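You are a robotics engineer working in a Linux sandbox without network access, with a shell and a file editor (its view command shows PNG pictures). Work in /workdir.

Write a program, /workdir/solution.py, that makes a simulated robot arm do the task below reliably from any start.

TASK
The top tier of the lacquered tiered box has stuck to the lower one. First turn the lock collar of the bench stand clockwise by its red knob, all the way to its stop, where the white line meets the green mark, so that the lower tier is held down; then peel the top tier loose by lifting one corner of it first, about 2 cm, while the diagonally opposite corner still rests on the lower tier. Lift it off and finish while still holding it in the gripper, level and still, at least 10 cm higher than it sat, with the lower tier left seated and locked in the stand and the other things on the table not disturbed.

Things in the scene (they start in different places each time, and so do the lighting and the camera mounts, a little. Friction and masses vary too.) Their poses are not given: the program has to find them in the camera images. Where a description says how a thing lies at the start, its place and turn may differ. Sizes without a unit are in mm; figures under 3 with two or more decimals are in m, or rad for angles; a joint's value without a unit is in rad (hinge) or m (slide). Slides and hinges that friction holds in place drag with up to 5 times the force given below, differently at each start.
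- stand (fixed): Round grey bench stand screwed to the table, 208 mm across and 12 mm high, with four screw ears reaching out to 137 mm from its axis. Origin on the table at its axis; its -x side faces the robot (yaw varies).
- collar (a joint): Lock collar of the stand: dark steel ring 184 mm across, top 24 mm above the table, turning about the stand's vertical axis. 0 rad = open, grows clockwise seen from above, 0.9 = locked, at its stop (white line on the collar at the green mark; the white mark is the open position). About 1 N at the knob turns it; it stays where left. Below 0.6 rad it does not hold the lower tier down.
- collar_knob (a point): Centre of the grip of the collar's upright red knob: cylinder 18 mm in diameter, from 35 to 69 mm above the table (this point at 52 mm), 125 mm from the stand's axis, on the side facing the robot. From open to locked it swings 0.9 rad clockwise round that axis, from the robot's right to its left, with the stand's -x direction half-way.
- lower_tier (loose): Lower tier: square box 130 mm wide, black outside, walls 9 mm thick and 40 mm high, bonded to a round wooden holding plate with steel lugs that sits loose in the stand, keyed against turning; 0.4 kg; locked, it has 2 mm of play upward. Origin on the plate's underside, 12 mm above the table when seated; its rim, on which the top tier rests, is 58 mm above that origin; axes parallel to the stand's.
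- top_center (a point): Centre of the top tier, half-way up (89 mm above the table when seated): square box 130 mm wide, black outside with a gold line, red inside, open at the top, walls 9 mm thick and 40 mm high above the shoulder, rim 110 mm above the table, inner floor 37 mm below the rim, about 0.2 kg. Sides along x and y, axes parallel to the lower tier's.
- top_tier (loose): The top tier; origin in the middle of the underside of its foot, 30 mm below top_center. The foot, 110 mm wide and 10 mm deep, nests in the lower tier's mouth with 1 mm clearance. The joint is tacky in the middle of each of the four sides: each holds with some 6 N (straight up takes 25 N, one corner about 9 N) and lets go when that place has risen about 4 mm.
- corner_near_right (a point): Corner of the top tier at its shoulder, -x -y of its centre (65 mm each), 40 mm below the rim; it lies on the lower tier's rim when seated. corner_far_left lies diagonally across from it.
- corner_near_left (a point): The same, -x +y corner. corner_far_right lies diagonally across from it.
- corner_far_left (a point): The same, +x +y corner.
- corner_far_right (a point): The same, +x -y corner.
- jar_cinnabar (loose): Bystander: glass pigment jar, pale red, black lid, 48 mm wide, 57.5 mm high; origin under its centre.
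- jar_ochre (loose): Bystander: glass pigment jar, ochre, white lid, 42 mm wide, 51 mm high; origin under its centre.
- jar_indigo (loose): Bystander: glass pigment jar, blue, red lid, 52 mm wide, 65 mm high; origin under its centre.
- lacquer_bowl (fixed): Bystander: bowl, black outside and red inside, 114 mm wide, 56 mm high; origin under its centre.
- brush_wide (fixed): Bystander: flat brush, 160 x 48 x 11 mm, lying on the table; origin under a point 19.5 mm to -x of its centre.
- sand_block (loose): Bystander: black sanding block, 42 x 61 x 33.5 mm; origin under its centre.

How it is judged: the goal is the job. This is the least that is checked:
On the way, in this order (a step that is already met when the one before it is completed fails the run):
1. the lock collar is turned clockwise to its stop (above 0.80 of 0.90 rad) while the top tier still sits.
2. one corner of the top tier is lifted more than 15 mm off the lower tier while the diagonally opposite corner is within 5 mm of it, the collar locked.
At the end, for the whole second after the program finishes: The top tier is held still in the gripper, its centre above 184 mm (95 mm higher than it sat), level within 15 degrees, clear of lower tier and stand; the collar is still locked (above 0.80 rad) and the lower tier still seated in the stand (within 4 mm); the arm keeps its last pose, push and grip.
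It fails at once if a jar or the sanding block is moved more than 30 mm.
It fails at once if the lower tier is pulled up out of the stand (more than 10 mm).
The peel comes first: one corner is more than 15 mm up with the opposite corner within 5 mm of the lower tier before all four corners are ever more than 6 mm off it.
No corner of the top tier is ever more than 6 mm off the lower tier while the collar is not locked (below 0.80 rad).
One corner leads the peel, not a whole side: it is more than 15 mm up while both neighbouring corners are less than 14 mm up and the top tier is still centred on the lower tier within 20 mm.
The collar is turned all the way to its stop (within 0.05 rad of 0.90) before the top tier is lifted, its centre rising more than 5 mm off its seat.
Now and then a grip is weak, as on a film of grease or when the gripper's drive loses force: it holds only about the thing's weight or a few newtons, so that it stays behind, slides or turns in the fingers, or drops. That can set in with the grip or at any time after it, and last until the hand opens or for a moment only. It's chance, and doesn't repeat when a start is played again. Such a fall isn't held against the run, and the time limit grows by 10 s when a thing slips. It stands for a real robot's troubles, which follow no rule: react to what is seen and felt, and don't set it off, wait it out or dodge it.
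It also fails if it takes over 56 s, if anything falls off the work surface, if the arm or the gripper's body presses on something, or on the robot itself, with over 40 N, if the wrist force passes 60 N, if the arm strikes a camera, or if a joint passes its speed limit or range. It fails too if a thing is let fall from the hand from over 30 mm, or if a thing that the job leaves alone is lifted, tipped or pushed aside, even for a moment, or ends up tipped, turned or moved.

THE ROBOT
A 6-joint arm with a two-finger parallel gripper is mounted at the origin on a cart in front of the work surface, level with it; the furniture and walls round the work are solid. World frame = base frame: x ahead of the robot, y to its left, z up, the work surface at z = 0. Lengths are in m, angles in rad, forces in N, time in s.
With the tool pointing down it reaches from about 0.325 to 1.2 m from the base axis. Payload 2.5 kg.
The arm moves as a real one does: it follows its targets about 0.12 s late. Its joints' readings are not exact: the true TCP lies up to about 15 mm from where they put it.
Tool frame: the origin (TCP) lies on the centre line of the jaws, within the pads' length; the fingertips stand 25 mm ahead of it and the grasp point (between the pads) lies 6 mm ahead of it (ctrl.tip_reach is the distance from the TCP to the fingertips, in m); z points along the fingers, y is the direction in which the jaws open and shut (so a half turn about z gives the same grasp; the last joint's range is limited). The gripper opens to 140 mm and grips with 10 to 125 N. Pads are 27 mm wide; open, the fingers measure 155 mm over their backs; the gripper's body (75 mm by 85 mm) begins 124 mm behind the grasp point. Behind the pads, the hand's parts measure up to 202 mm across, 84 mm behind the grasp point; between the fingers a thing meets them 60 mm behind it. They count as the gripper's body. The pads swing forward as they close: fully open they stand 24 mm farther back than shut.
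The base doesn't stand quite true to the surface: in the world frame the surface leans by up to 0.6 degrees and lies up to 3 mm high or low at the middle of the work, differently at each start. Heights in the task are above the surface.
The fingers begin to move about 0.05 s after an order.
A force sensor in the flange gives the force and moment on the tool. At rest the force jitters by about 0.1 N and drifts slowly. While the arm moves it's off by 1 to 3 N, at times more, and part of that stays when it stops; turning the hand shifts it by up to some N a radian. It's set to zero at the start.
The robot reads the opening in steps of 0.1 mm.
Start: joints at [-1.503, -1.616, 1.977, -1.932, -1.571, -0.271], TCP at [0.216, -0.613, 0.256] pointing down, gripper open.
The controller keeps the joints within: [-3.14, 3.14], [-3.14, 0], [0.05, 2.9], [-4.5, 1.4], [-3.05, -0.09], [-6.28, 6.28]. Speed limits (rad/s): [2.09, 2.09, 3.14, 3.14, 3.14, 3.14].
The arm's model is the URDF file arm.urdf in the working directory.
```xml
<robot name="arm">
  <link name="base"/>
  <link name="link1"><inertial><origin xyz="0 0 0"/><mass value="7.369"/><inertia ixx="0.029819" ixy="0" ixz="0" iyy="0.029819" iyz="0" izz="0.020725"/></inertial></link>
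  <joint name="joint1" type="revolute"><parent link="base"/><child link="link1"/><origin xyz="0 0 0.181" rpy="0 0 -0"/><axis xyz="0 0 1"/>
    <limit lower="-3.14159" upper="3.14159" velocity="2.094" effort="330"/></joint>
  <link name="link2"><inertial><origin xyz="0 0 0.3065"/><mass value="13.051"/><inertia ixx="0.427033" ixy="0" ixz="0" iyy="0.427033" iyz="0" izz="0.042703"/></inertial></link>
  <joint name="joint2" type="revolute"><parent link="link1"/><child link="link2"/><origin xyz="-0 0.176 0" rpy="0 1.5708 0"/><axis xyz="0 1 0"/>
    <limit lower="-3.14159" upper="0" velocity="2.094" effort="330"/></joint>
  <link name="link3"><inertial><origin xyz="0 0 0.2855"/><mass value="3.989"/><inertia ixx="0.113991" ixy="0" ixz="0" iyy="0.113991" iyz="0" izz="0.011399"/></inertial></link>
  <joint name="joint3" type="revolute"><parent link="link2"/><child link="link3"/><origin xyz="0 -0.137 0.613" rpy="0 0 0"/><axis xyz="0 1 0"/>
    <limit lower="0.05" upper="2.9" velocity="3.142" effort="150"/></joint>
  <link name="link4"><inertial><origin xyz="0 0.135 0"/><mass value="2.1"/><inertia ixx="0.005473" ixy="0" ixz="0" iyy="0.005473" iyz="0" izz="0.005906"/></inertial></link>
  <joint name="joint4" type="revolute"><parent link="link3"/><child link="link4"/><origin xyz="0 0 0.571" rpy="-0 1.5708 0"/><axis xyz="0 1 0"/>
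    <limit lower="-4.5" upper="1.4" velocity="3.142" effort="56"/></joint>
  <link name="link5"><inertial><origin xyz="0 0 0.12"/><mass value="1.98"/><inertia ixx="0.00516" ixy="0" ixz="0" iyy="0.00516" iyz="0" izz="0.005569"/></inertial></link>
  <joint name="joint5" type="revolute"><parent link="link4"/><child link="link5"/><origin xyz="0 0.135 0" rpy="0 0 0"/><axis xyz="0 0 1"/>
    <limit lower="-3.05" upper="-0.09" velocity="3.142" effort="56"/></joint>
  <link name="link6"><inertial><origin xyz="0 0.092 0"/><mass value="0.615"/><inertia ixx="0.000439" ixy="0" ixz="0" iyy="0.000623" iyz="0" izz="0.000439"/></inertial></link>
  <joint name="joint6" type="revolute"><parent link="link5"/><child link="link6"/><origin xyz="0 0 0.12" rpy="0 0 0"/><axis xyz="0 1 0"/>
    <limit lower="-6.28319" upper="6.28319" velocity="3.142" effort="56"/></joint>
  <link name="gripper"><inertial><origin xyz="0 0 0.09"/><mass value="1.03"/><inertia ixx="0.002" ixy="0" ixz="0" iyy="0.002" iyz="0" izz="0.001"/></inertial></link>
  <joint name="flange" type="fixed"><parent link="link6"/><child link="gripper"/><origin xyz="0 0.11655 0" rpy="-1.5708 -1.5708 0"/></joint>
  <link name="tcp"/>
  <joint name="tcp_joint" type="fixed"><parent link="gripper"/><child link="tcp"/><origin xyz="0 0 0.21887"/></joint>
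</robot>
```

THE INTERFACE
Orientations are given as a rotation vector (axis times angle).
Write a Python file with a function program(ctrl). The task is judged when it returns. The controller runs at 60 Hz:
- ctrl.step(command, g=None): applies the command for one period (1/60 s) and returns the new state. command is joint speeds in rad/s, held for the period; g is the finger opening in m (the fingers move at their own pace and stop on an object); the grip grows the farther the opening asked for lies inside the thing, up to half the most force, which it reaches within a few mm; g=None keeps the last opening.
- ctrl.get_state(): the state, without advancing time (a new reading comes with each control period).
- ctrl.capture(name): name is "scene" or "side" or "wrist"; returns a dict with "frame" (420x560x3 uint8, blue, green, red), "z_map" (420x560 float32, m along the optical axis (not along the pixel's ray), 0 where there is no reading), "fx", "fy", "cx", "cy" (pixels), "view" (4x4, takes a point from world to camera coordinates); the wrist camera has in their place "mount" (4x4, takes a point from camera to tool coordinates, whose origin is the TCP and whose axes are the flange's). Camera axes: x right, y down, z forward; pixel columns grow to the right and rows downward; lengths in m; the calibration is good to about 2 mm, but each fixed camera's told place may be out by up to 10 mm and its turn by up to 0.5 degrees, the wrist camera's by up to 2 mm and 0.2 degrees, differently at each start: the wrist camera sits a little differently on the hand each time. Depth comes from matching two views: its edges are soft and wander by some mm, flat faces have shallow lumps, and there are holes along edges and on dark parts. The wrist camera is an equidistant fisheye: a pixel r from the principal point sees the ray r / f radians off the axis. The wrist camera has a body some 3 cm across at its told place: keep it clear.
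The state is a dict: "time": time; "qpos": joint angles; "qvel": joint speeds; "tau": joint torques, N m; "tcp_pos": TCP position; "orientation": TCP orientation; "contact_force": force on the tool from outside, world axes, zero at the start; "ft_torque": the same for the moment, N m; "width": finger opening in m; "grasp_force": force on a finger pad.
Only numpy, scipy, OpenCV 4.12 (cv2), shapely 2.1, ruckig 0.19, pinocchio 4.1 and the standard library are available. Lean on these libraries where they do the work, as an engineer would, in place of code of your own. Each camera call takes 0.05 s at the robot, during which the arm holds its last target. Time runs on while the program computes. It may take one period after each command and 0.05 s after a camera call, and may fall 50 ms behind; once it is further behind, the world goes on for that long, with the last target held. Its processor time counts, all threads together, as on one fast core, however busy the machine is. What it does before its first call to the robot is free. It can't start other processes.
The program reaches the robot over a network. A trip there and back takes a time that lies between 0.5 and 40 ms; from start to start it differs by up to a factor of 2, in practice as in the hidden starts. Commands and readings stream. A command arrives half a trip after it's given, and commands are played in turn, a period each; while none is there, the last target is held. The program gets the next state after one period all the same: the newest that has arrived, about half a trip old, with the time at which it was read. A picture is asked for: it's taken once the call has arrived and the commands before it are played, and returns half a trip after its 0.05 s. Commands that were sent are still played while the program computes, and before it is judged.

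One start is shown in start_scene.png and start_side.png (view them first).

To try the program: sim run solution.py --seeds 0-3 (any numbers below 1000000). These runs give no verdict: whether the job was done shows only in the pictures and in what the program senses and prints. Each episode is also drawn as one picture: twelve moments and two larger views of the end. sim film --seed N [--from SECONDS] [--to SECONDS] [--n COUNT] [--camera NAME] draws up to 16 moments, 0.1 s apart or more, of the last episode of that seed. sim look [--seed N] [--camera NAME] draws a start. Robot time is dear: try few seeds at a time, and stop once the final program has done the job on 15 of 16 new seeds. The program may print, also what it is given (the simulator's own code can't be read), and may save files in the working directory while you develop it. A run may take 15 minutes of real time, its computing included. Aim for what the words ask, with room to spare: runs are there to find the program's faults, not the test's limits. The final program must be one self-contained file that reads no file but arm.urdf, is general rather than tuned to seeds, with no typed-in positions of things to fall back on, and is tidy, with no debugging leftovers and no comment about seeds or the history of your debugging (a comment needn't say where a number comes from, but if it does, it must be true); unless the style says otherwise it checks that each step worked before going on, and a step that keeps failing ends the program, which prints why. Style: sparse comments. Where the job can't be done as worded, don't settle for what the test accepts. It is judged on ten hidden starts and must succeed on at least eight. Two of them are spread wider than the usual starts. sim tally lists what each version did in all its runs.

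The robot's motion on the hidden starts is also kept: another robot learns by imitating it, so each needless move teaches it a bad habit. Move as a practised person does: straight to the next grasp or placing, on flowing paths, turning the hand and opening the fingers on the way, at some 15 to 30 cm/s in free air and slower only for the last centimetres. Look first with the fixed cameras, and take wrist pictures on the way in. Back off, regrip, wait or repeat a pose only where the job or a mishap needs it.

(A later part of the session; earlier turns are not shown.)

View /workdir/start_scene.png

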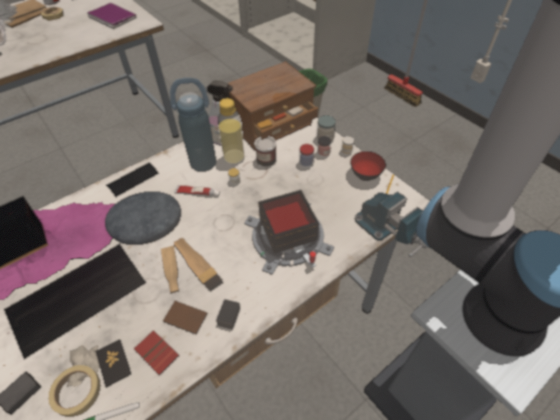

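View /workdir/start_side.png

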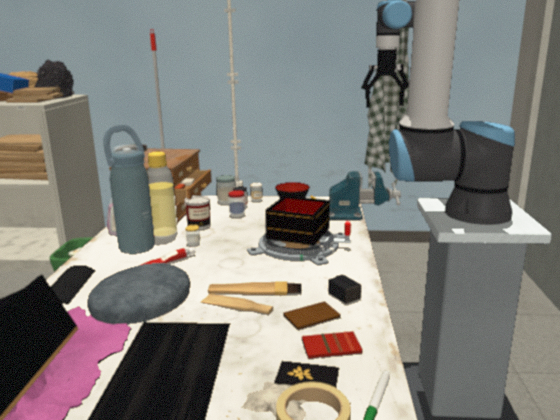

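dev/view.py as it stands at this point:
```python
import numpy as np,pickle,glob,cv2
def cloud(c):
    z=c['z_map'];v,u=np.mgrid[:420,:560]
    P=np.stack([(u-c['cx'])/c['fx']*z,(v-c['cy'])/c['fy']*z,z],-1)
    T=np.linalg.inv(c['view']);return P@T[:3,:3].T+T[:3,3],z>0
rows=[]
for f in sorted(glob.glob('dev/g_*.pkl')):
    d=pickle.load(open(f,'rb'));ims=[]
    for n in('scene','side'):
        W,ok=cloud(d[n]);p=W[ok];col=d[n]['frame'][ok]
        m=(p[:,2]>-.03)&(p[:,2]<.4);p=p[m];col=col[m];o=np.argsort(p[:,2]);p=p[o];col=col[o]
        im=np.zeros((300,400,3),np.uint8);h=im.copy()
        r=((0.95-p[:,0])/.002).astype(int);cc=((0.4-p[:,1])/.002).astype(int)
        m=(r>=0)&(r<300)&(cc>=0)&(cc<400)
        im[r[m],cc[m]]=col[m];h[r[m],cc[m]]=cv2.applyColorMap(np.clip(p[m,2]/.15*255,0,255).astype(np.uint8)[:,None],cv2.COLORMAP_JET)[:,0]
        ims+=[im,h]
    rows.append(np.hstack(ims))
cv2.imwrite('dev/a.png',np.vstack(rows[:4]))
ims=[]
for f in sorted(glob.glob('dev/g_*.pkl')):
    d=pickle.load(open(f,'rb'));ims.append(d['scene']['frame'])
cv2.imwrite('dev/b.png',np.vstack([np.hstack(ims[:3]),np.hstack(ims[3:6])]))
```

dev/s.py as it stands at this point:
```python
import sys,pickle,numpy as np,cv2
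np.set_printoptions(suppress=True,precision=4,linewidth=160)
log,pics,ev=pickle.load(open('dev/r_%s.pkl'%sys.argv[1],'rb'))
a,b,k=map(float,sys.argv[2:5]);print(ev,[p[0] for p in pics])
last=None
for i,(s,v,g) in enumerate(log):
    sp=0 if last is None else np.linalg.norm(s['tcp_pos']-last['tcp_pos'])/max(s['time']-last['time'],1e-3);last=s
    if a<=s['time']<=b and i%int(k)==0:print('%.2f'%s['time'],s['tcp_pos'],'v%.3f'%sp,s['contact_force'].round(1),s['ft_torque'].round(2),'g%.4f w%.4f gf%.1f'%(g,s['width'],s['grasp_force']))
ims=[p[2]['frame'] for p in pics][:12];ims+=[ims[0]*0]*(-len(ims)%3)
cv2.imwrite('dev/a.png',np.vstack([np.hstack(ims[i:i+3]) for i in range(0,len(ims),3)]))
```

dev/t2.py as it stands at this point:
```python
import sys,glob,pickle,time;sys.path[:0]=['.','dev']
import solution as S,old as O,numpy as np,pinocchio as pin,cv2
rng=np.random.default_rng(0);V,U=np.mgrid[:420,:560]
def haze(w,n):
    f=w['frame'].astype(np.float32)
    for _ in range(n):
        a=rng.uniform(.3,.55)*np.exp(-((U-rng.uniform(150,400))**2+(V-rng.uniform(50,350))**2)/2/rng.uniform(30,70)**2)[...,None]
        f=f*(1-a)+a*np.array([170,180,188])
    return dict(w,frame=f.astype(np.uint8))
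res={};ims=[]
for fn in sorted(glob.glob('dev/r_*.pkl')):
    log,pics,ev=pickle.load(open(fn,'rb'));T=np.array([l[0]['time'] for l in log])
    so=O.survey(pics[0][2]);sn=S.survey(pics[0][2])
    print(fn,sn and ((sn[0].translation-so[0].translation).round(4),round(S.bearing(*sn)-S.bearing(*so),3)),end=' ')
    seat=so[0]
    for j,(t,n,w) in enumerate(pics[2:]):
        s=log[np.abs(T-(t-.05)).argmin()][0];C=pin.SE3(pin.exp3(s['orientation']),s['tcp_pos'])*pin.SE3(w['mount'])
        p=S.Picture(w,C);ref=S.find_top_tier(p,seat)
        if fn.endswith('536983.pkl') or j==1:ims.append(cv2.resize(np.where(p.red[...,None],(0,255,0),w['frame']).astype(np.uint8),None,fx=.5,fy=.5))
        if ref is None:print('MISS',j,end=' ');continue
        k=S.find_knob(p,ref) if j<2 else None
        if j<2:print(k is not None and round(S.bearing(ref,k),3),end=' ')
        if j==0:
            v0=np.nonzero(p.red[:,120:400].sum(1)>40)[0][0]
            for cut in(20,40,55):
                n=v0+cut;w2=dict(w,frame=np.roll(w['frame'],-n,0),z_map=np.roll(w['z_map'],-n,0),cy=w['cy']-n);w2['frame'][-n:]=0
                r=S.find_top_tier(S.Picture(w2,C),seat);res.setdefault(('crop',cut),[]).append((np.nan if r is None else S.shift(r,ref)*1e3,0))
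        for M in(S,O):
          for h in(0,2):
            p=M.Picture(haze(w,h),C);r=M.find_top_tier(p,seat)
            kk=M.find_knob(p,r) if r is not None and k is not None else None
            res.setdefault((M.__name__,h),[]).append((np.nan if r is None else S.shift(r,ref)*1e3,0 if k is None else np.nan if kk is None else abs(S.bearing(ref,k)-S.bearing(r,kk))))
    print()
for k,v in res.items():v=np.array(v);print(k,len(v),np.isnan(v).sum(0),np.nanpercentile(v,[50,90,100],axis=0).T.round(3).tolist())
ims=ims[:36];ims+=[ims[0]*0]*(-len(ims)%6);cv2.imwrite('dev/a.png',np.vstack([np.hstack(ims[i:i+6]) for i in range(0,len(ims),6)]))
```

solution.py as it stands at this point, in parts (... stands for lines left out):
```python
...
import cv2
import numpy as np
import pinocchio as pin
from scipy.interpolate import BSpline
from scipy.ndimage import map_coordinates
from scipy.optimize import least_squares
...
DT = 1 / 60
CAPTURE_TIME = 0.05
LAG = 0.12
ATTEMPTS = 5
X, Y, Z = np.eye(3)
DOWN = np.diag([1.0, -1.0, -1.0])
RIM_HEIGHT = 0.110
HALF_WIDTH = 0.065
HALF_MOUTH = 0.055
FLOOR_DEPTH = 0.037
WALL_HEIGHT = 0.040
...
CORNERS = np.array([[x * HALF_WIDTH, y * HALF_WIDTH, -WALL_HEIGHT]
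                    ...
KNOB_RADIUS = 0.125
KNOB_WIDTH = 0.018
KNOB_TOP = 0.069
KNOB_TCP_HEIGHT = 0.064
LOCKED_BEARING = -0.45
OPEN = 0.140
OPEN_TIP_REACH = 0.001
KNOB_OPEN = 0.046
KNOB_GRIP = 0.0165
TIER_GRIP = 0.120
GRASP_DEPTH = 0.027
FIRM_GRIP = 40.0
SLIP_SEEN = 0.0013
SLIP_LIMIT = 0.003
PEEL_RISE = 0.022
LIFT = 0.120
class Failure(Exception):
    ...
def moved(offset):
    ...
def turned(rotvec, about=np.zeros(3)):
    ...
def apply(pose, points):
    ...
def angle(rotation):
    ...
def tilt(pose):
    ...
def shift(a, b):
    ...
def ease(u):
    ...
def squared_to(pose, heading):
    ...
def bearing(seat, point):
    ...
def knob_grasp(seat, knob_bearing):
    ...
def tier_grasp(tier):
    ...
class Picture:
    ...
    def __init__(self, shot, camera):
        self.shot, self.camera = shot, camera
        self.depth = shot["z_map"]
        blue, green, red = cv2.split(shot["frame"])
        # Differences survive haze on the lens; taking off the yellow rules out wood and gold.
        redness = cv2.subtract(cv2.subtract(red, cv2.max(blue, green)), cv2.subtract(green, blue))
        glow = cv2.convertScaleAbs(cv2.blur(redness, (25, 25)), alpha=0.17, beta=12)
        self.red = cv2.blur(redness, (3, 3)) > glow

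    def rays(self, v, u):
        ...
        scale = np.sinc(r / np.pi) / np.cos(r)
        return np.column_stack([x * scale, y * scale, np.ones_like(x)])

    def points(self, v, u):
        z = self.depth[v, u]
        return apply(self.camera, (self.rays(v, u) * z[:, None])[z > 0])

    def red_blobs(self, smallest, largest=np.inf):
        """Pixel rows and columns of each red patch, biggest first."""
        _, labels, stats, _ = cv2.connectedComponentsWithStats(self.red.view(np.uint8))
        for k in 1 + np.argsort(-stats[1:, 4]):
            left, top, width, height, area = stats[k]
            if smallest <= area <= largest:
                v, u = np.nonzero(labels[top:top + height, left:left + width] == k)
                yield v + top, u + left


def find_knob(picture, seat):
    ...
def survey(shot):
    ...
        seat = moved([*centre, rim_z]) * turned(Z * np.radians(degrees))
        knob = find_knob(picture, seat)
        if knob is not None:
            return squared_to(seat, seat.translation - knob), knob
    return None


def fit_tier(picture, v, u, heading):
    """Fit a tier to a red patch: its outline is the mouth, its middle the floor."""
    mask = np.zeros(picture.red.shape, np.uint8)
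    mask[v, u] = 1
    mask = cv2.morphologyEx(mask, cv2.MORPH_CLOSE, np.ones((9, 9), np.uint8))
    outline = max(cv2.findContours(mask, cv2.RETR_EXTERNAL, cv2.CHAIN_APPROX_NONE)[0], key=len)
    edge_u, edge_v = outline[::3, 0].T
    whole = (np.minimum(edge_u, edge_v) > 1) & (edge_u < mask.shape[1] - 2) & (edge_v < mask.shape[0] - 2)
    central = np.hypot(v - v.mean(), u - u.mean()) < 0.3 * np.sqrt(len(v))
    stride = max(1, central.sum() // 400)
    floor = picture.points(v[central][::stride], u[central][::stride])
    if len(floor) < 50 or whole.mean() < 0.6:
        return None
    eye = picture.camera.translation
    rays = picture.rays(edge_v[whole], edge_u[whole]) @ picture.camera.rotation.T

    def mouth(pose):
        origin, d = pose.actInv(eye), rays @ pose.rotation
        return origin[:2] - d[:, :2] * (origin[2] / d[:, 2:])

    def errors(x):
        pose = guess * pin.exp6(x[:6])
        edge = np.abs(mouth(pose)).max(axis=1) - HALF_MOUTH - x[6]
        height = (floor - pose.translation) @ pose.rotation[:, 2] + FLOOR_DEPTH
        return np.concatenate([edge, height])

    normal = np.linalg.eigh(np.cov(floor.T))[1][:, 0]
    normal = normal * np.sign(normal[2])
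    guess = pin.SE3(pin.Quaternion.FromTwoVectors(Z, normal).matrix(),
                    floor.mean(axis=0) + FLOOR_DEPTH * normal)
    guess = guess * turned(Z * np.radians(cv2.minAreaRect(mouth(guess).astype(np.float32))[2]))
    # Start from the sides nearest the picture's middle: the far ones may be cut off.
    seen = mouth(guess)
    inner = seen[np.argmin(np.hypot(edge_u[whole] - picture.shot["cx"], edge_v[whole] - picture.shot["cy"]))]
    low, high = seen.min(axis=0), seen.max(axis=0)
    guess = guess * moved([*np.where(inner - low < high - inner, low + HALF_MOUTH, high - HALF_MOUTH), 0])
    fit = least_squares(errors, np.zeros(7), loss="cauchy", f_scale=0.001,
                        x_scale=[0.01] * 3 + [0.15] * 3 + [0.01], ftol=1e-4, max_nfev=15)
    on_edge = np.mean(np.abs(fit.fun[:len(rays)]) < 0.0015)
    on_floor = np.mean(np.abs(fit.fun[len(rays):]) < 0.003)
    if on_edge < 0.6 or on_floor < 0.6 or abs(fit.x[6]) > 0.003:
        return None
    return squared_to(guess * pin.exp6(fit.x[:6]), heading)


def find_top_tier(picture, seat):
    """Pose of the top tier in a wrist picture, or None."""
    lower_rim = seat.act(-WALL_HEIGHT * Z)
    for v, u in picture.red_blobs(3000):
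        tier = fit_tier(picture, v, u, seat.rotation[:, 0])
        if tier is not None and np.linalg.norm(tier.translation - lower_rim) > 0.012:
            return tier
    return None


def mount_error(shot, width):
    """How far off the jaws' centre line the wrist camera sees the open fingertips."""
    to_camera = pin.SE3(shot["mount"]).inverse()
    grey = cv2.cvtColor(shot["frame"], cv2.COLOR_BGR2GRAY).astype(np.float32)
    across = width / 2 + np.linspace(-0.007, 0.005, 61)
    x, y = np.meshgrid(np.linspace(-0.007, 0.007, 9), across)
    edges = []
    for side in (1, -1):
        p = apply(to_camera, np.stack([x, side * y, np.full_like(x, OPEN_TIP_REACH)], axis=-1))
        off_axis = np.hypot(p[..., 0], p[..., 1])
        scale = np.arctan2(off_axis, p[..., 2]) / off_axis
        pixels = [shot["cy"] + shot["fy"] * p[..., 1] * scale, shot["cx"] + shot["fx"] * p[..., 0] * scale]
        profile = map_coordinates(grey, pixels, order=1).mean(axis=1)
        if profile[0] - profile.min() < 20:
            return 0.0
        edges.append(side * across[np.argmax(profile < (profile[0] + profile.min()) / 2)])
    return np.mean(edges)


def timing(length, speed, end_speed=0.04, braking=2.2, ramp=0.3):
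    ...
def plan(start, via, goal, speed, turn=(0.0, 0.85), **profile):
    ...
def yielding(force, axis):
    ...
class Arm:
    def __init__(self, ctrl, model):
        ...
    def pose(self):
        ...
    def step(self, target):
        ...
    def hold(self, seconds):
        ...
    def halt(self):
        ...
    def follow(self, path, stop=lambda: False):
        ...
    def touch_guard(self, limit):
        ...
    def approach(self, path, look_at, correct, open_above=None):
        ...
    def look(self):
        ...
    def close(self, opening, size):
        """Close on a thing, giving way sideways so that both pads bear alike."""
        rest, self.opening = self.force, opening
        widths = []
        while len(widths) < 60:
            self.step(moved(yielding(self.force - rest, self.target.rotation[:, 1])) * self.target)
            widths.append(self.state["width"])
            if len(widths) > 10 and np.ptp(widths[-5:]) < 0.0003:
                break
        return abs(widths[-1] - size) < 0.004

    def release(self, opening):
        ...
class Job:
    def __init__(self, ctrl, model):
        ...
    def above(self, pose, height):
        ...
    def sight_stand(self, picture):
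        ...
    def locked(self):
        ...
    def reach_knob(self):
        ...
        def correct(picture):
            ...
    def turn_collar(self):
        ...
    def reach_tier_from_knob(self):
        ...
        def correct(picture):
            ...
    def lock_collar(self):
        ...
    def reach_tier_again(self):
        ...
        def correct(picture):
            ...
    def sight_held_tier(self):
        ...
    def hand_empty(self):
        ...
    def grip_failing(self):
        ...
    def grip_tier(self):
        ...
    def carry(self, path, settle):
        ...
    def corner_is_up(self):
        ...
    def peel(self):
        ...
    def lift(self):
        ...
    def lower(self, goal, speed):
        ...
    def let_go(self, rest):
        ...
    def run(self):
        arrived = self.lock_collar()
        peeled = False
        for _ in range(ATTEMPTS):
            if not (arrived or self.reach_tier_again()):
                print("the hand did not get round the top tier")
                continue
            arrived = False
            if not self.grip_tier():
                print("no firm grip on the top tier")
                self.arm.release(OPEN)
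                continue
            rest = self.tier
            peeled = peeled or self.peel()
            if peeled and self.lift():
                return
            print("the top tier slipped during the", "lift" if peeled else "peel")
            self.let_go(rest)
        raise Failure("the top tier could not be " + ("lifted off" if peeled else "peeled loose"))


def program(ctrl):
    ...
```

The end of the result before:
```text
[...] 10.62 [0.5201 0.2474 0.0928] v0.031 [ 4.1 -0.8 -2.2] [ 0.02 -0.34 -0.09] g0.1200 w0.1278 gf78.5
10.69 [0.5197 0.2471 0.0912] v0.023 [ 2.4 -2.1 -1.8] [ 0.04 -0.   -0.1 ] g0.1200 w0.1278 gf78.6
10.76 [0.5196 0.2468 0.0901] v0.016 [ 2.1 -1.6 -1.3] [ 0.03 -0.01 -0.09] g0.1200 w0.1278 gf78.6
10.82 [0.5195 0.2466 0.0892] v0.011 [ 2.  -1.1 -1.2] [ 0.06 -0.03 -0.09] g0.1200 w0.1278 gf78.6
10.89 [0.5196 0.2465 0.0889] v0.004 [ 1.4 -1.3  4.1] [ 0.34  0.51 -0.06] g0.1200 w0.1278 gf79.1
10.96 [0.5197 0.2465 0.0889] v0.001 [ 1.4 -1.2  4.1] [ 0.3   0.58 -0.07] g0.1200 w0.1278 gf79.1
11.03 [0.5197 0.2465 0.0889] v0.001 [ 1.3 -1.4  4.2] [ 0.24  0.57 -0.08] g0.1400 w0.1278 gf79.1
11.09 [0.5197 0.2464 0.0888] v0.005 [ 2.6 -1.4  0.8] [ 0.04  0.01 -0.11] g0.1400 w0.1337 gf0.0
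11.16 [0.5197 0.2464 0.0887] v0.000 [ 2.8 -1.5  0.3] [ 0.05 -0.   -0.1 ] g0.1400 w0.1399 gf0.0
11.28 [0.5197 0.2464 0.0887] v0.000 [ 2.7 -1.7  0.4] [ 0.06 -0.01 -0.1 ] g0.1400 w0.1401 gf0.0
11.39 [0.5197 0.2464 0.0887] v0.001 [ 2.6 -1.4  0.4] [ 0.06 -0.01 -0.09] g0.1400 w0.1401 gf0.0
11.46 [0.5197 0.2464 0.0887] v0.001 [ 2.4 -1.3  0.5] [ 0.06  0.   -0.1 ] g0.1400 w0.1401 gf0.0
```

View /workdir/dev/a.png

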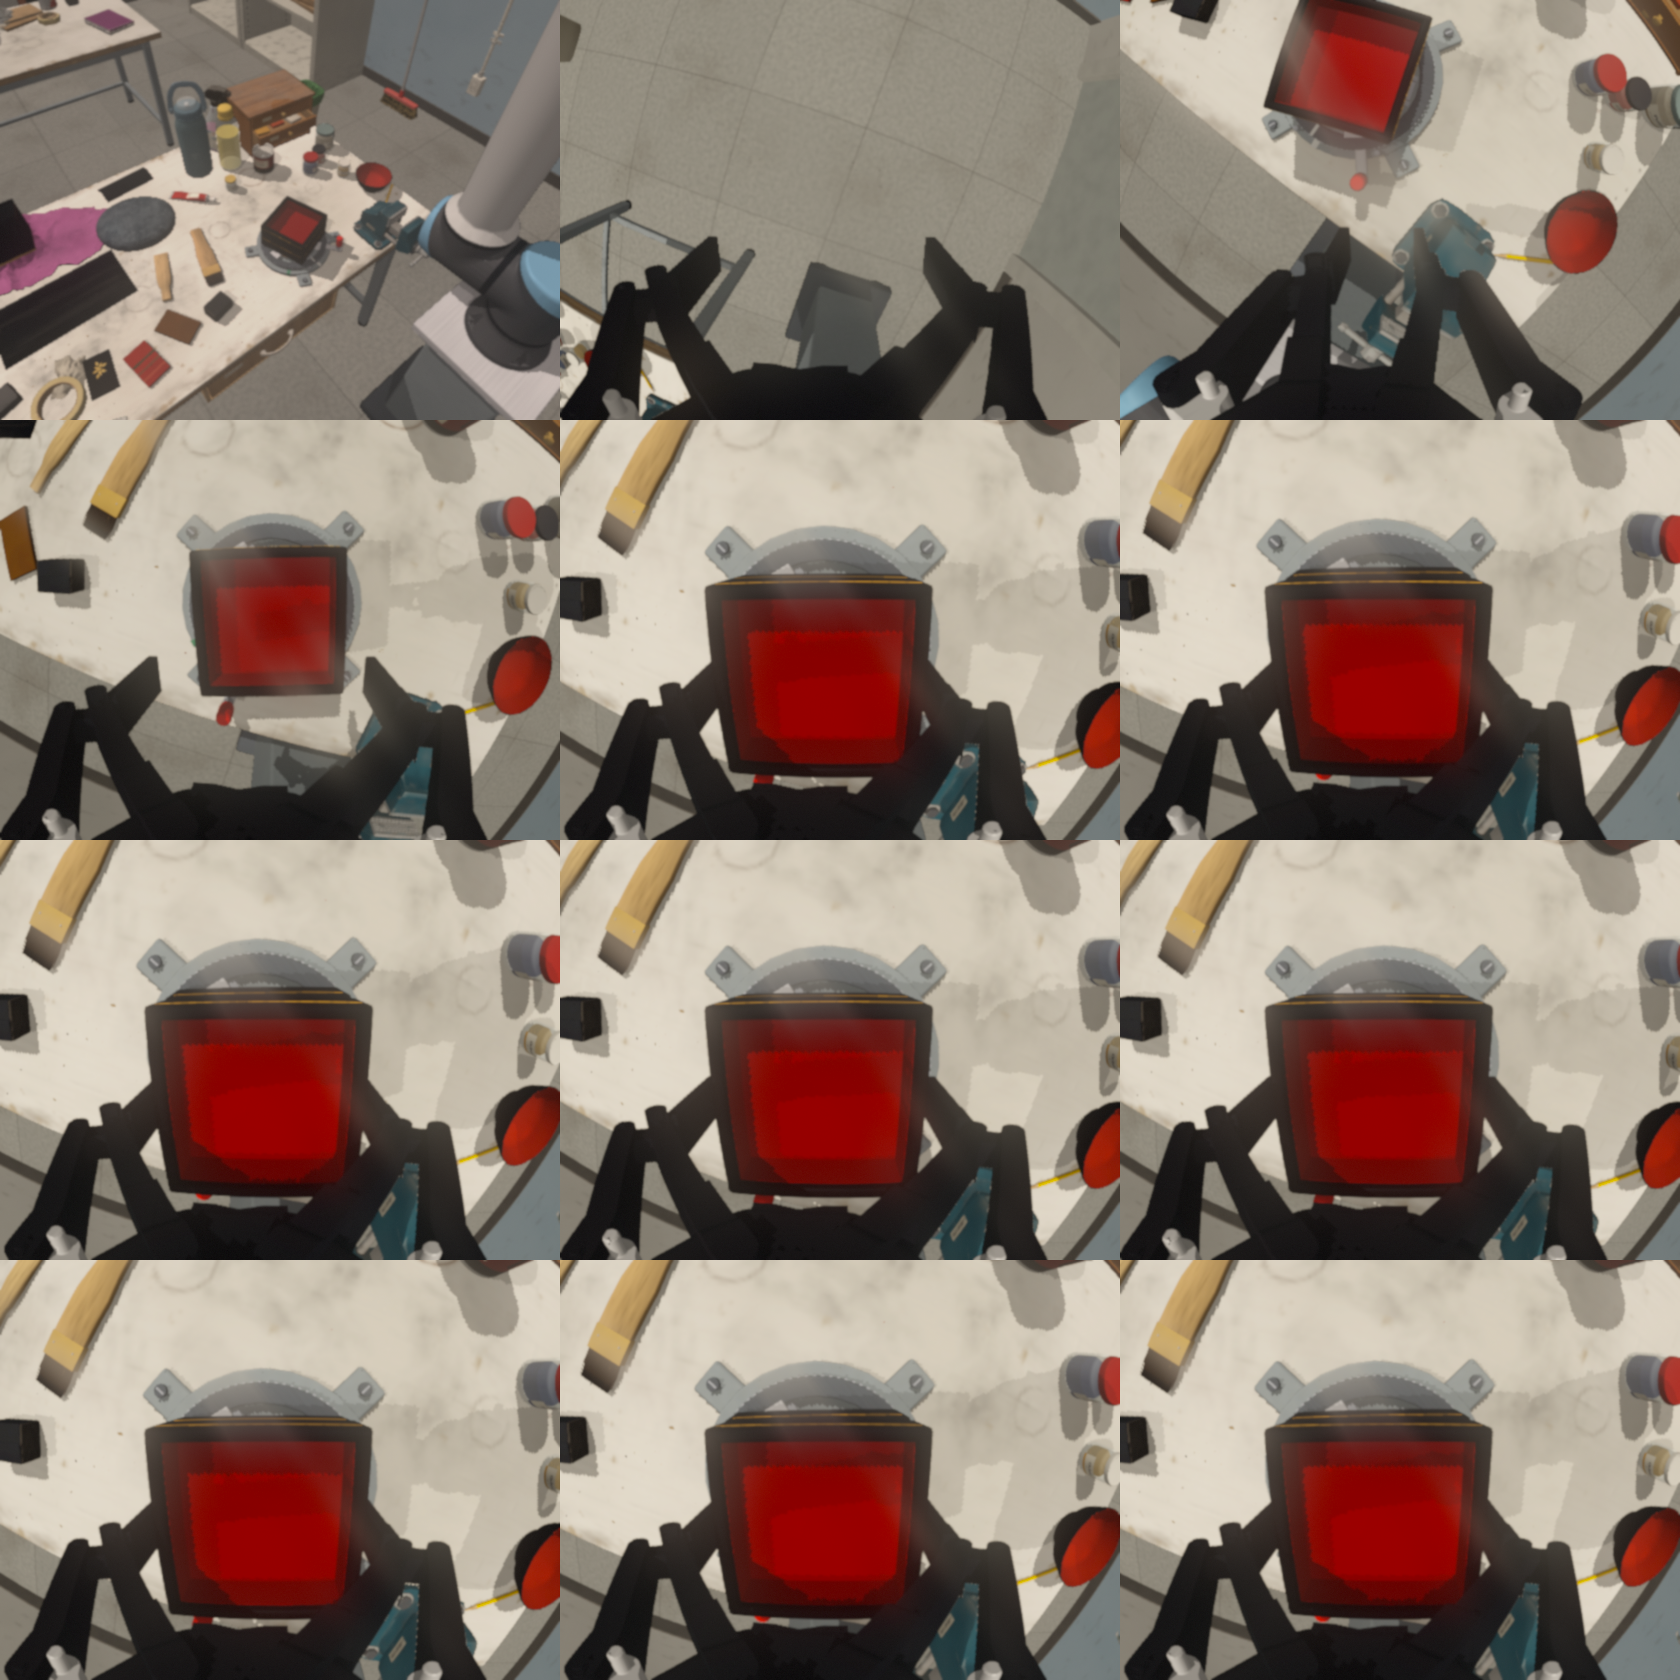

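```bash
cd /workdir; cat > dev/m.py <<'E'
import sys,pickle;sys.path[:0]=['.']
from solution import *
rows=[]
for tag,js in(('537411',(2,3,5,15)),('536983',(3,9,10,11)),('533475',(2,3,4,6))):
    log,pics,ev=pickle.load(open('dev/r_%s.pkl'%tag,'rb'));a=[];b=[]
    for j in js:
        w=pics[j][2];p=Picture(w,pin.SE3.Identity());B,G,R=cv2.split(w['frame'])
        r=cv2.subtract(cv2.subtract(R,cv2.max(B,G)),cv2.subtract(G,B))
        im=cv2.applyColorMap(cv2.convertScaleAbs(r,alpha=2.55),cv2.COLORMAP_TURBO)
        cv2.drawContours(im,cv2.findContours(p.red.view(np.uint8),cv2.RETR_LIST,cv2.CHAIN_APPROX_NONE)[0],-1,(255,255,255))
        y=0 if j==2 else 110
        a.append(cv2.resize(im[y:y+290,130:420],None,fx=1.5,fy=1.5))
    rows.append(np.hstack(a))
cv2.imwrite('dev/a.png',np.vstack(rows))
E
python dev/m.py
```

View /workdir/dev/a.png

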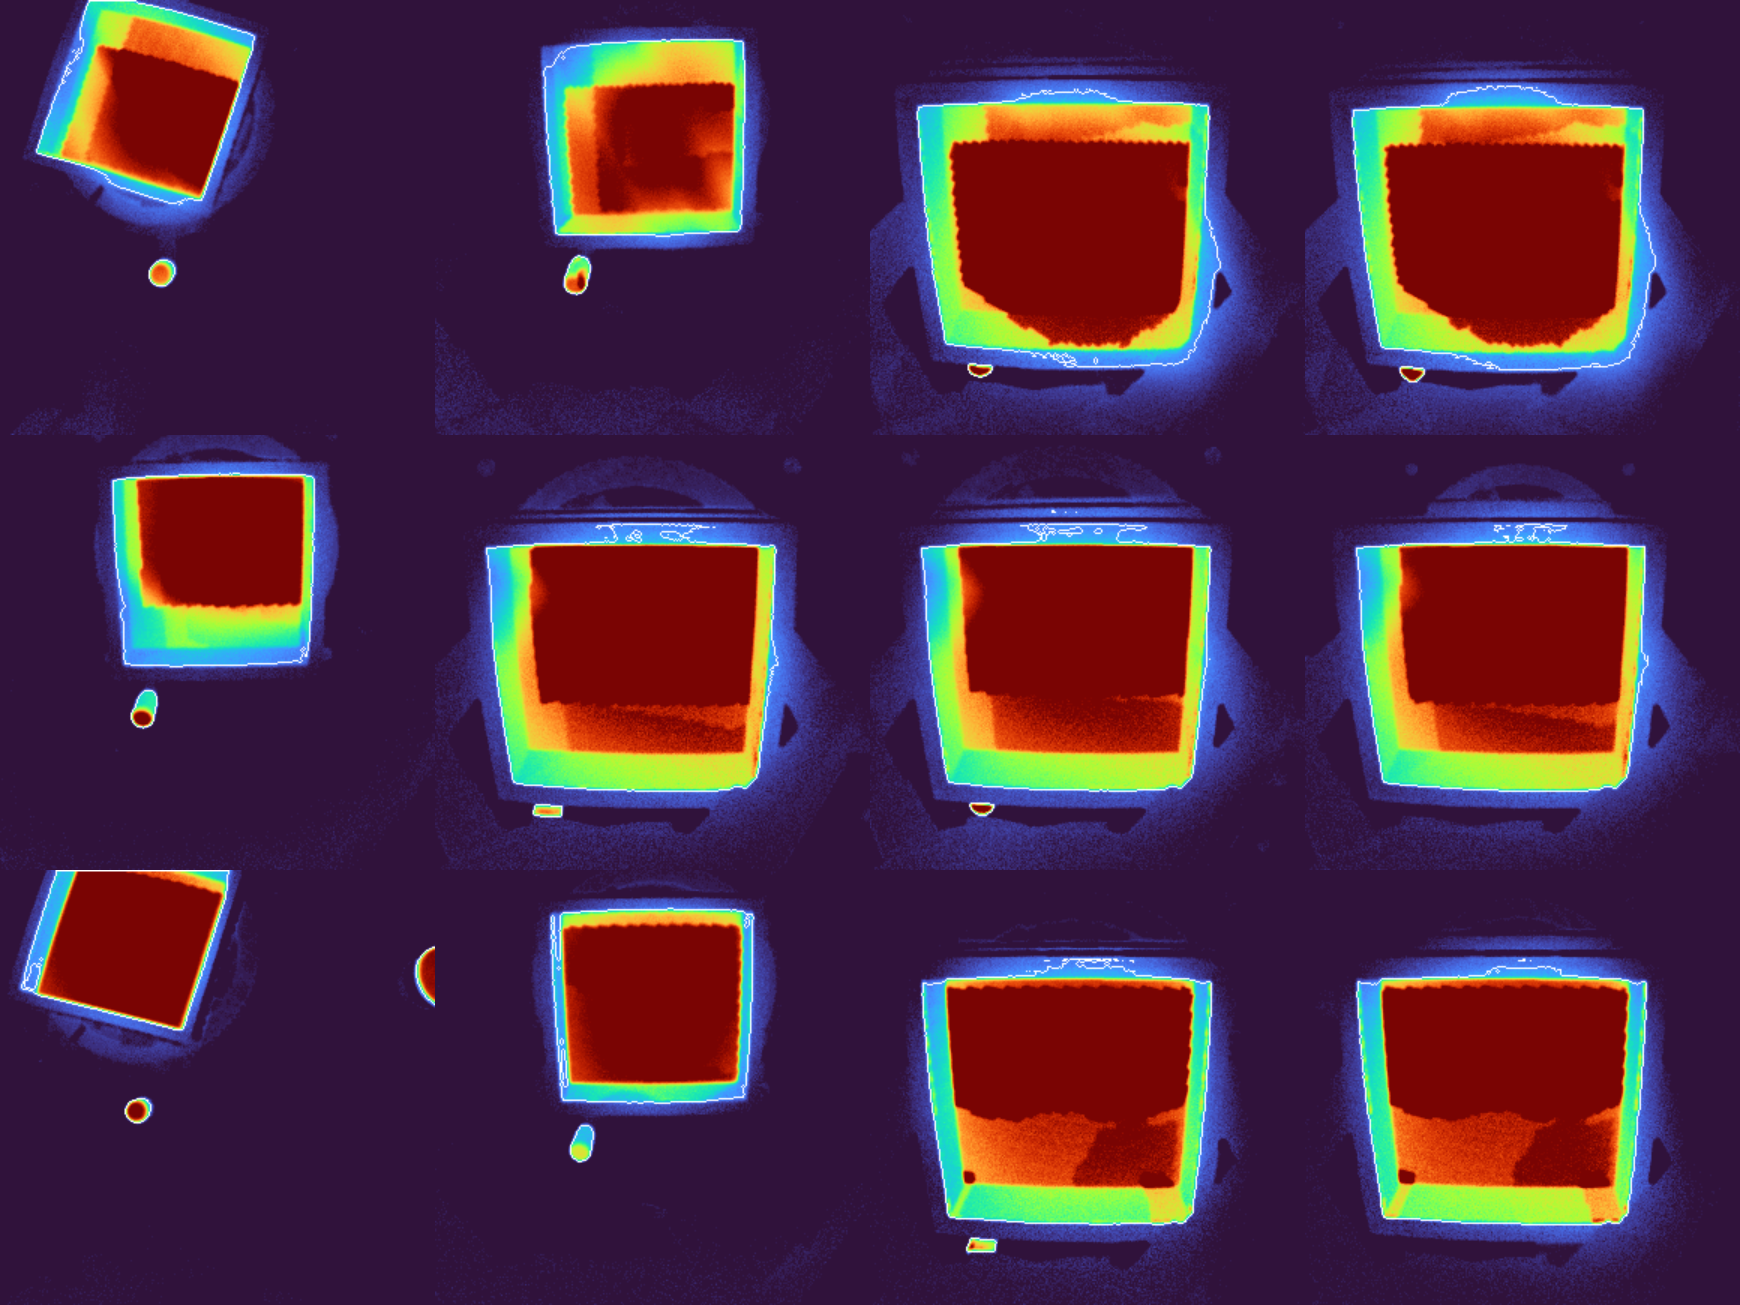

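```bash
cd /workdir; cp solution.py dev/old.py; python - <<'E'
s=open('solution.py').read()
def r(a,b):
    global s
    assert s.count(a)==1,a
    s=s.replace(a,b)
def between(a,b,new):
    global s
    i=s.index(a);j=s.index(b,i);s=s[:i]+new+s[j:]
between("        redness = cv2.subtract(","\n    def rays","""        self.redness = cv2.subtract(cv2.subtract(red, cv2.max(blue, green)), cv2.subtract(green, blue))
        self.red = cv2.blur(self.redness, (3, 3)) > 20
""")
r("    def red_blobs(",'''    def sample(self, image, points):
        """A wrist image's values where the points appear in it, NaN outside."""
        p = apply(self.camera.inverse(), points)
        off_axis = np.hypot(p[..., 0], p[..., 1]) + 1e-9
        scale = np.arctan2(off_axis, p[..., 2]) / off_axis
        v = self.shot["cy"] + self.shot["fy"] * p[..., 1] * scale
        u = self.shot["cx"] + self.shot["fx"] * p[..., 0] * scale
        return map_coordinates(image, [v, u], output=float, order=1, cval=np.nan)

    def red_blobs(''')
between("def fit_tier(","def find_top_tier",'''def fit_rim(picture, v, u, floor):
    """Rough pose of a tier from depth: its floor's plane and the square of points at rim height."""
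    normal = np.linalg.eigh(np.cov(floor.T))[1][:, 0]
    normal = normal * np.sign(normal[2])
    plane = pin.SE3(pin.Quaternion.FromTwoVectors(Z, normal).matrix(), floor.mean(axis=0) + FLOOR_DEPTH * normal)
    rows, columns = picture.depth.shape
    window = np.mgrid[max(v.min() - 30, 0):min(v.max() + 30, rows):3, max(u.min() - 30, 0):min(u.max() + 30, columns):3]
    p = apply(plane.inverse(), picture.points(*window.reshape(2, -1)))
    rim = p[(np.abs(p[:, 2]) < 0.005) & (np.hypot(p[:, 0], p[:, 1]) < 0.11)]
    if len(rim) < 100:
        return None
    rim = rim[:, 0] + 1j * rim[:, 1]

    def errors(x):
        local = (rim - complex(x[0], x[1])) * np.exp(-1j * x[2])
        return np.maximum(np.abs(local.real), np.abs(local.imag)) - (HALF_MOUTH + HALF_WIDTH) / 2

    fits = [least_squares(errors, [0, 0, yaw], loss="cauchy", f_scale=0.006, x_scale=[1, 1, 15], ftol=1e-3, max_nfev=12)
            for yaw in (0, np.pi / 4)]
    x, y, yaw = min(fits, key=lambda fit: fit.cost).x
    return plane * moved([x, y, 0]) * turned(Z * yaw)


def mouth_edge(picture, tier):
    """Points near a tier's mouth where red gives way most sharply to the black rim."""
    across = HALF_MOUTH + np.linspace(-0.005, 0.005, 26)
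    x, y = np.meshgrid(across, np.linspace(-0.048, 0.048, 40))
    side = np.stack([x, y, np.zeros_like(x)], axis=-1)
    lines = np.concatenate([apply(tier * turned(Z * k * np.pi / 2), side) for k in range(4)])
    # Capped, so that a bright floor beside a shaded wall does not pass for the edge.
    level = np.log(10 + np.minimum(picture.sample(picture.redness, lines), 45))
    drop = np.nan_to_num(level[:, :-4] - level[:, 4:])
    sharp = drop.max(axis=1) > 0.2
    return lines[sharp, 2 + drop[sharp].argmax(axis=1)]


def fit_tier(picture, v, u, heading):
    """Pose of the tier whose inside is the given red patch, or None if it is no tier."""
    central = np.hypot(v - v.mean(), u - u.mean()) < 0.3 * np.sqrt(len(v))
    stride = max(1, central.sum() // 400)
    floor = picture.points(v[central][::stride], u[central][::stride])
    guess = fit_rim(picture, v, u, floor) if len(floor) > 50 else None
    if guess is None:
        return None
    eye = picture.camera.translation
    rays = mouth_edge(picture, guess) - eye

    def errors(x):
        pose = guess * pin.exp6(x[:6])
        origin, d = pose.actInv(eye), rays @ pose.rotation
        mouth = origin[:2] - d[:, :2] * (origin[2] / d[:, 2:])
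        height = (floor - pose.translation) @ pose.rotation[:, 2] + FLOOR_DEPTH
        return np.concatenate([np.abs(mouth).max(axis=1) - HALF_MOUTH - x[6], height, x[6:]])

    fit = least_squares(errors, np.zeros(7), loss="cauchy", f_scale=0.001,
                        x_scale=[0.01] * 3 + [0.15] * 3 + [0.01], ftol=1e-4, max_nfev=15)
    on_edge = np.sum(np.abs(fit.fun[:len(rays)]) < 0.0015)
    on_floor = np.mean(np.abs(fit.fun[len(rays):]) < 0.003)
    if on_edge < 80 or on_floor < 0.6 or abs(fit.x[6]) > 0.003:
        return None
    return squared_to(guess * pin.exp6(fit.x[:6]), heading)


''')
between('    to_camera = pin.SE3(shot["mount"])','        if profile[0] - profile.min()','''    picture = Picture(shot, pin.SE3(shot["mount"]))
    grey = cv2.cvtColor(shot["frame"], cv2.COLOR_BGR2GRAY)
    across = width / 2 + np.linspace(-0.007, 0.005, 61)
    x, y = np.meshgrid(np.linspace(-0.007, 0.007, 9), across)
    edges = []
    for side in (1, -1):
        profile = picture.sample(grey, np.stack([x, side * y, np.full_like(x, OPEN_TIP_REACH)], axis=-1)).mean(axis=1)
''')
open('solution.py','w').write(s)
E
cat > dev/t4.py <<'E'
import sys,glob,pickle,time,types;sys.path[:0]=['.','dev']
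import old as O,numpy as np,pinocchio as pin,cv2
src=open('solution.py').read().replace("    if on_edge < 80","    LAST[:]=[on_edge,on_floor,fit.x[6]*1e3,shift(guess,guess*pin.exp6(fit.x[:6]))*1e3]\n    if on_edge < 80")+"\nLAST=[]\n"
S=types.ModuleType('S');exec(src,S.__dict__)
np.set_printoptions(suppress=True,precision=2,linewidth=170)
rng=np.random.default_rng(0);V,U=np.mgrid[:420,:560]
def haze(w,n):
    f=w['frame'].astype(np.float32);b=cv2.GaussianBlur(f,(0,0),25)
    for _ in range(n):
        a=rng.uniform(.3,.5)*np.exp(-((U-rng.uniform(150,400))**2+(V-rng.uniform(50,350))**2)/2/rng.uniform(30,70)**2)[...,None]
        f=f*(1-a)+a*(b if rng.random()<.5 else np.array([170,180,188]))
    return dict(w,frame=f.astype(np.uint8))
res={};Q=[];TT=[]
for fn in sorted(glob.glob('dev/r_*.pkl')):
    log,pics,ev=pickle.load(open(fn,'rb'));T=np.array([l[0]['time'] for l in log])
    so=O.survey(pics[0][2]);sn=S.survey(pics[0][2]);seat=so[0];H=[]
    assert abs(S.mount_error(pics[1][2],.14)-O.mount_error(pics[1][2],.14))<3e-4
    print(fn,round(S.bearing(*sn)-S.bearing(*so),3),S.survey(haze(pics[0][2],2)) is not None,end=' ')
    for j,(t,n,w) in enumerate(pics[2:]):
        s=log[np.abs(T-(t-.05)).argmin()][0];P=pin.SE3(pin.exp3(s['orientation']),s['tcp_pos']);C=P*pin.SE3(w['mount'])
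        t0=time.process_time();p=S.Picture(w,C);ref=S.find_top_tier(p,seat);TT.append(time.process_time()-t0)
        if ref is None:print('MISS',j,S.LAST,end=' ');continue
        Q.append(list(S.LAST))
        if s['grasp_force']>40:H.append(P.actInv(ref))
        k=S.find_knob(p,ref) if j<2 else None
        if j<2:print(k is not None and round(S.bearing(ref,k),3),end=' ')
        def add(key,r):res.setdefault(key,[]).append(np.nan if r is None else S.shift(r,ref)*1e3)
        if j==0:
            v0=np.nonzero(p.red[:,120:400].sum(1)>40)[0][0]
            for cut in(20,40):
                n=v0+cut;w2=dict(w,frame=w['frame'][n:].copy(),z_map=w['z_map'][n:].copy(),cy=w['cy']-n)
                add(('crop',cut),S.find_top_tier(S.Picture(w2,C),seat))
        add('old',O.find_top_tier(O.Picture(w,C),seat))
        for h in(1,3):add(('haze',h),S.find_top_tier(S.Picture(haze(w,h),C),seat))
    print(np.array([S.shift(a,b)*1e3 for a,b in zip(H,H[1:])]))
for k,v in res.items():v=np.array(v);print(k,len(v),np.isnan(v).sum(0),np.nanpercentile(v,[50,90,99,100]))
print(np.percentile(Q,[0,5,50,95,100],axis=0),np.percentile(TT,[50,100])*1e3)
E
python dev/t4.py
```

```text
dev/r_526979.pkl 0.0 True 0.361 -0.426 [0.5  0.51]
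dev/r_527105.pkl 0.005 True 0.195 -0.447 [0.31 0.46]
dev/r_529273.pkl 0.0 True 0.283 -0.449 [0.7  0.43]
dev/r_529498.pkl -0.002 True 0.32 -0.408 [0.49 0.26]
dev/r_533269.pkl 0.0 True 0.444 -0.45 [2.05 0.22 0.53]
dev/r_533475.pkl -0.002 True 0.31 -0.446 [0.22 0.35]
dev/r_534644.pkl 0.0 True 0.353 -0.448 [0.39 0.39]
dev/r_536875.pkl 0.0 True 0.348 -0.451 [0.53 1.04 0.21]
dev/r_536983.pkl 0.0 True 0.25 -0.451 [0.44 0.27]
dev/r_537411.pkl 0.0 True 0.357 -0.451 [0.8  0.13 1.89 0.63 0.21 1.06 1.01 1.09 0.26 0.18 5.35 5.39 0.4  0.3  0.25]
dev/r_538451.pkl 0.002 True 0.214 -0.45 [0.65 2.25 0.53]
dev/r_539759.pkl 0.001 True 0.2 -0.445 [0.24 1.34 0.17]
dev/r_540938.pkl 0.0 True 0.324 -0.451 [0.49 0.42]
dev/r_541909.pkl 0.001 True 0.377 -0.45 [0.33 0.45]
dev/r_543830.pkl 0.0 True 0.306 -0.45 [0.91]
dev/r_545787.pkl 0.0 True 0.175 -0.446 [0.44 0.54]
dev/r_565595.pkl -0.003 True 0.246 -0.447 [3.46 0.22 4.78 0.5  0.52]
dev/r_566342.pkl -0.003 True 0.228 -0.448 [0.37 0.14]
dev/r_569575.pkl 0.002 True 0.43 -0.448 [0.68 0.25]
('crop', 20) 19 0 [0.44 0.74 0.98 1.  ]
('crop', 40) 19 2 [0.44 0.65 1.   1.07]
old 155 8 [0.38 0.89 5.86 5.97]
('haze', 1) 155 0 [0.26 0.48 0.63 0.77]
('haze', 3) 155 0 [0.31 0.5  0.59 0.6 ]
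[[110.     1.    -0.83   0.29]
 [152.7    1.    -0.68   0.81]
 [160.     1.    -0.3    1.66]
 [160.     1.     1.14   2.22]
 [160.     1.     2.53   3.76]] [20.38 30.16]
```

```bash
cd /workdir; python - <<'E'
s=open('solution.py').read()
def r(a,b):
    global s
    assert s.count(a)==1,a
    s=s.replace(a,b)
r('''        """Close on a thing, giving way sideways so that both pads bear alike."""
        rest, self.opening = self.force, opening
        widths = []
        while len(widths) < 60:
''','''        """Close softly on a thing, giving way sideways so that both pads bear alike."""
        rest, widths = self.force, []
        while len(widths) < 60:
            self.opening = max(opening, size + 0.003 - 0.05 * DT * len(widths))
''')
r("if len(widths) > 10 and np.ptp","if len(widths) > 10 and self.opening == opening and np.ptp")
r('''print("the top tier slipped during the", "lift" if peeled else "peel")''','''print("the top tier slipped or was lost from view during the", "lift" if peeled else "peel")''')
open('solution.py','w').write(s)
E
sim run solution.py --seeds 301 | grep -v "^  printed"; sim run solution.py --seeds 400-407 | grep -v "^  printed"
```

```text
seed 301: ran (13.25 s, 0.14 s of it while the program computed)
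  peaks (forces smoothed over 0.04 s; joint_speed as a share of its limit): {'wrist_N': 19.07, 'joint_speed': 0.4}
    corner heights after the peel, mm: [20.7  9.9 10.  -0.9]
    lifted 120 mm, tilt 0.5 deg, slip 0.7 mm
    done
seed 301 drawn, picture: /workdir/pics/film_63_301.png
1 run
seed 400: ran (13.28 s, 0.14 s of it while the program computed)
  peaks (forces smoothed over 0.04 s; joint_speed as a share of its limit): {'wrist_N': 18.8, 'joint_speed': 0.42}
    corner heights after the peel, mm: [20.6 10.   9.9 -0.7]
    lifted 120 mm, tilt 1.0 deg, slip 0.4 mm
    done
seed 401: ran (13.06 s, 0.15 s of it while the program computed)
  peaks (forces smoothed over 0.04 s; joint_speed as a share of its limit): {'wrist_N': 18.15, 'joint_speed': 0.39}
    corner heights after the peel, mm: [20.6  9.9 10.  -0.6]
    lifted 120 mm, tilt 0.8 deg, slip 0.4 mm
    done
seed 402: ran (13.37 s, 0.18 s of it while the program computed)
  peaks (forces smoothed over 0.04 s; joint_speed as a share of its limit): {'wrist_N': 23.64, 'joint_speed': 0.42}
    corner heights after the peel, mm: [20.7  9.8 10.4 -0.5]
    lifted 120 mm, tilt 0.7 deg, slip 0.5 mm
    done
seed 403: ran (13.12 s, 0.06 s of it while the program computed)
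  peaks (forces smoothed over 0.04 s; joint_speed as a share of its limit): {'wrist_N': 20.71, 'joint_speed': 0.38}
    corner heights after the peel, mm: [20.7  9.5 10.5 -0.7]
    lifted 120 mm, tilt 0.4 deg, slip 0.6 mm
    done
seed 404: ran (12.85 s)
  peaks (forces smoothed over 0.04 s; joint_speed as a share of its limit): {'wrist_N': 17.45, 'joint_speed': 0.38}
    corner heights after the peel, mm: [20.4  9.8 10.  -0.6]
    lifted 120 mm, tilt 1.1 deg, slip 0.4 mm
    done
seed 405: ran (12.97 s, 0.08 s of it while the program computed)
  peaks (forces smoothed over 0.04 s; joint_speed as a share of its limit): {'wrist_N': 16.6, 'joint_speed': 0.38}
    corner heights after the peel, mm: [20.3  9.5 10.3 -0.5]
    lifted 120 mm, tilt 0.7 deg, slip 0.6 mm
    done
seed 406: ran (17.57 s)
  peaks (forces smoothed over 0.04 s; joint_speed as a share of its limit): {'wrist_N': 19.35, 'joint_speed': 0.39}
    corner heights after the peel, mm: [20.3  9.5 10.4 -0.4]
    the top tier slipped or was lost from view during the lift
    lifted 120 mm, tilt 0.8 deg, slip 0.7 mm
    done
seed 407: ran (12.99 s)
  peaks (forces smoothed over 0.04 s; joint_speed as a share of its limit): {'wrist_N': 20.55, 'joint_speed': 0.4}
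    corner heights after the peel, mm: [20.6  9.5 10.4 -0.7]
    lifted 120 mm, tilt 0.8 deg, slip 0.5 mm
    done
seed 400 drawn, picture: /workdir/pics/film_71_400.png
seed 401 drawn, picture: /workdir/pics/film_71_401.png
seed 402 drawn, picture: /workdir/pics/film_71_402.png
seed 403 drawn, picture: /workdir/pics/film_71_403.png
seed 404 drawn, picture: /workdir/pics/film_71_404.png
seed 405 drawn, picture: /workdir/pics/film_71_405.png
seed 406 drawn, picture: /workdir/pics/film_71_406.png
seed 407 drawn, picture: /workdir/pics/film_71_407.png
8 run
```

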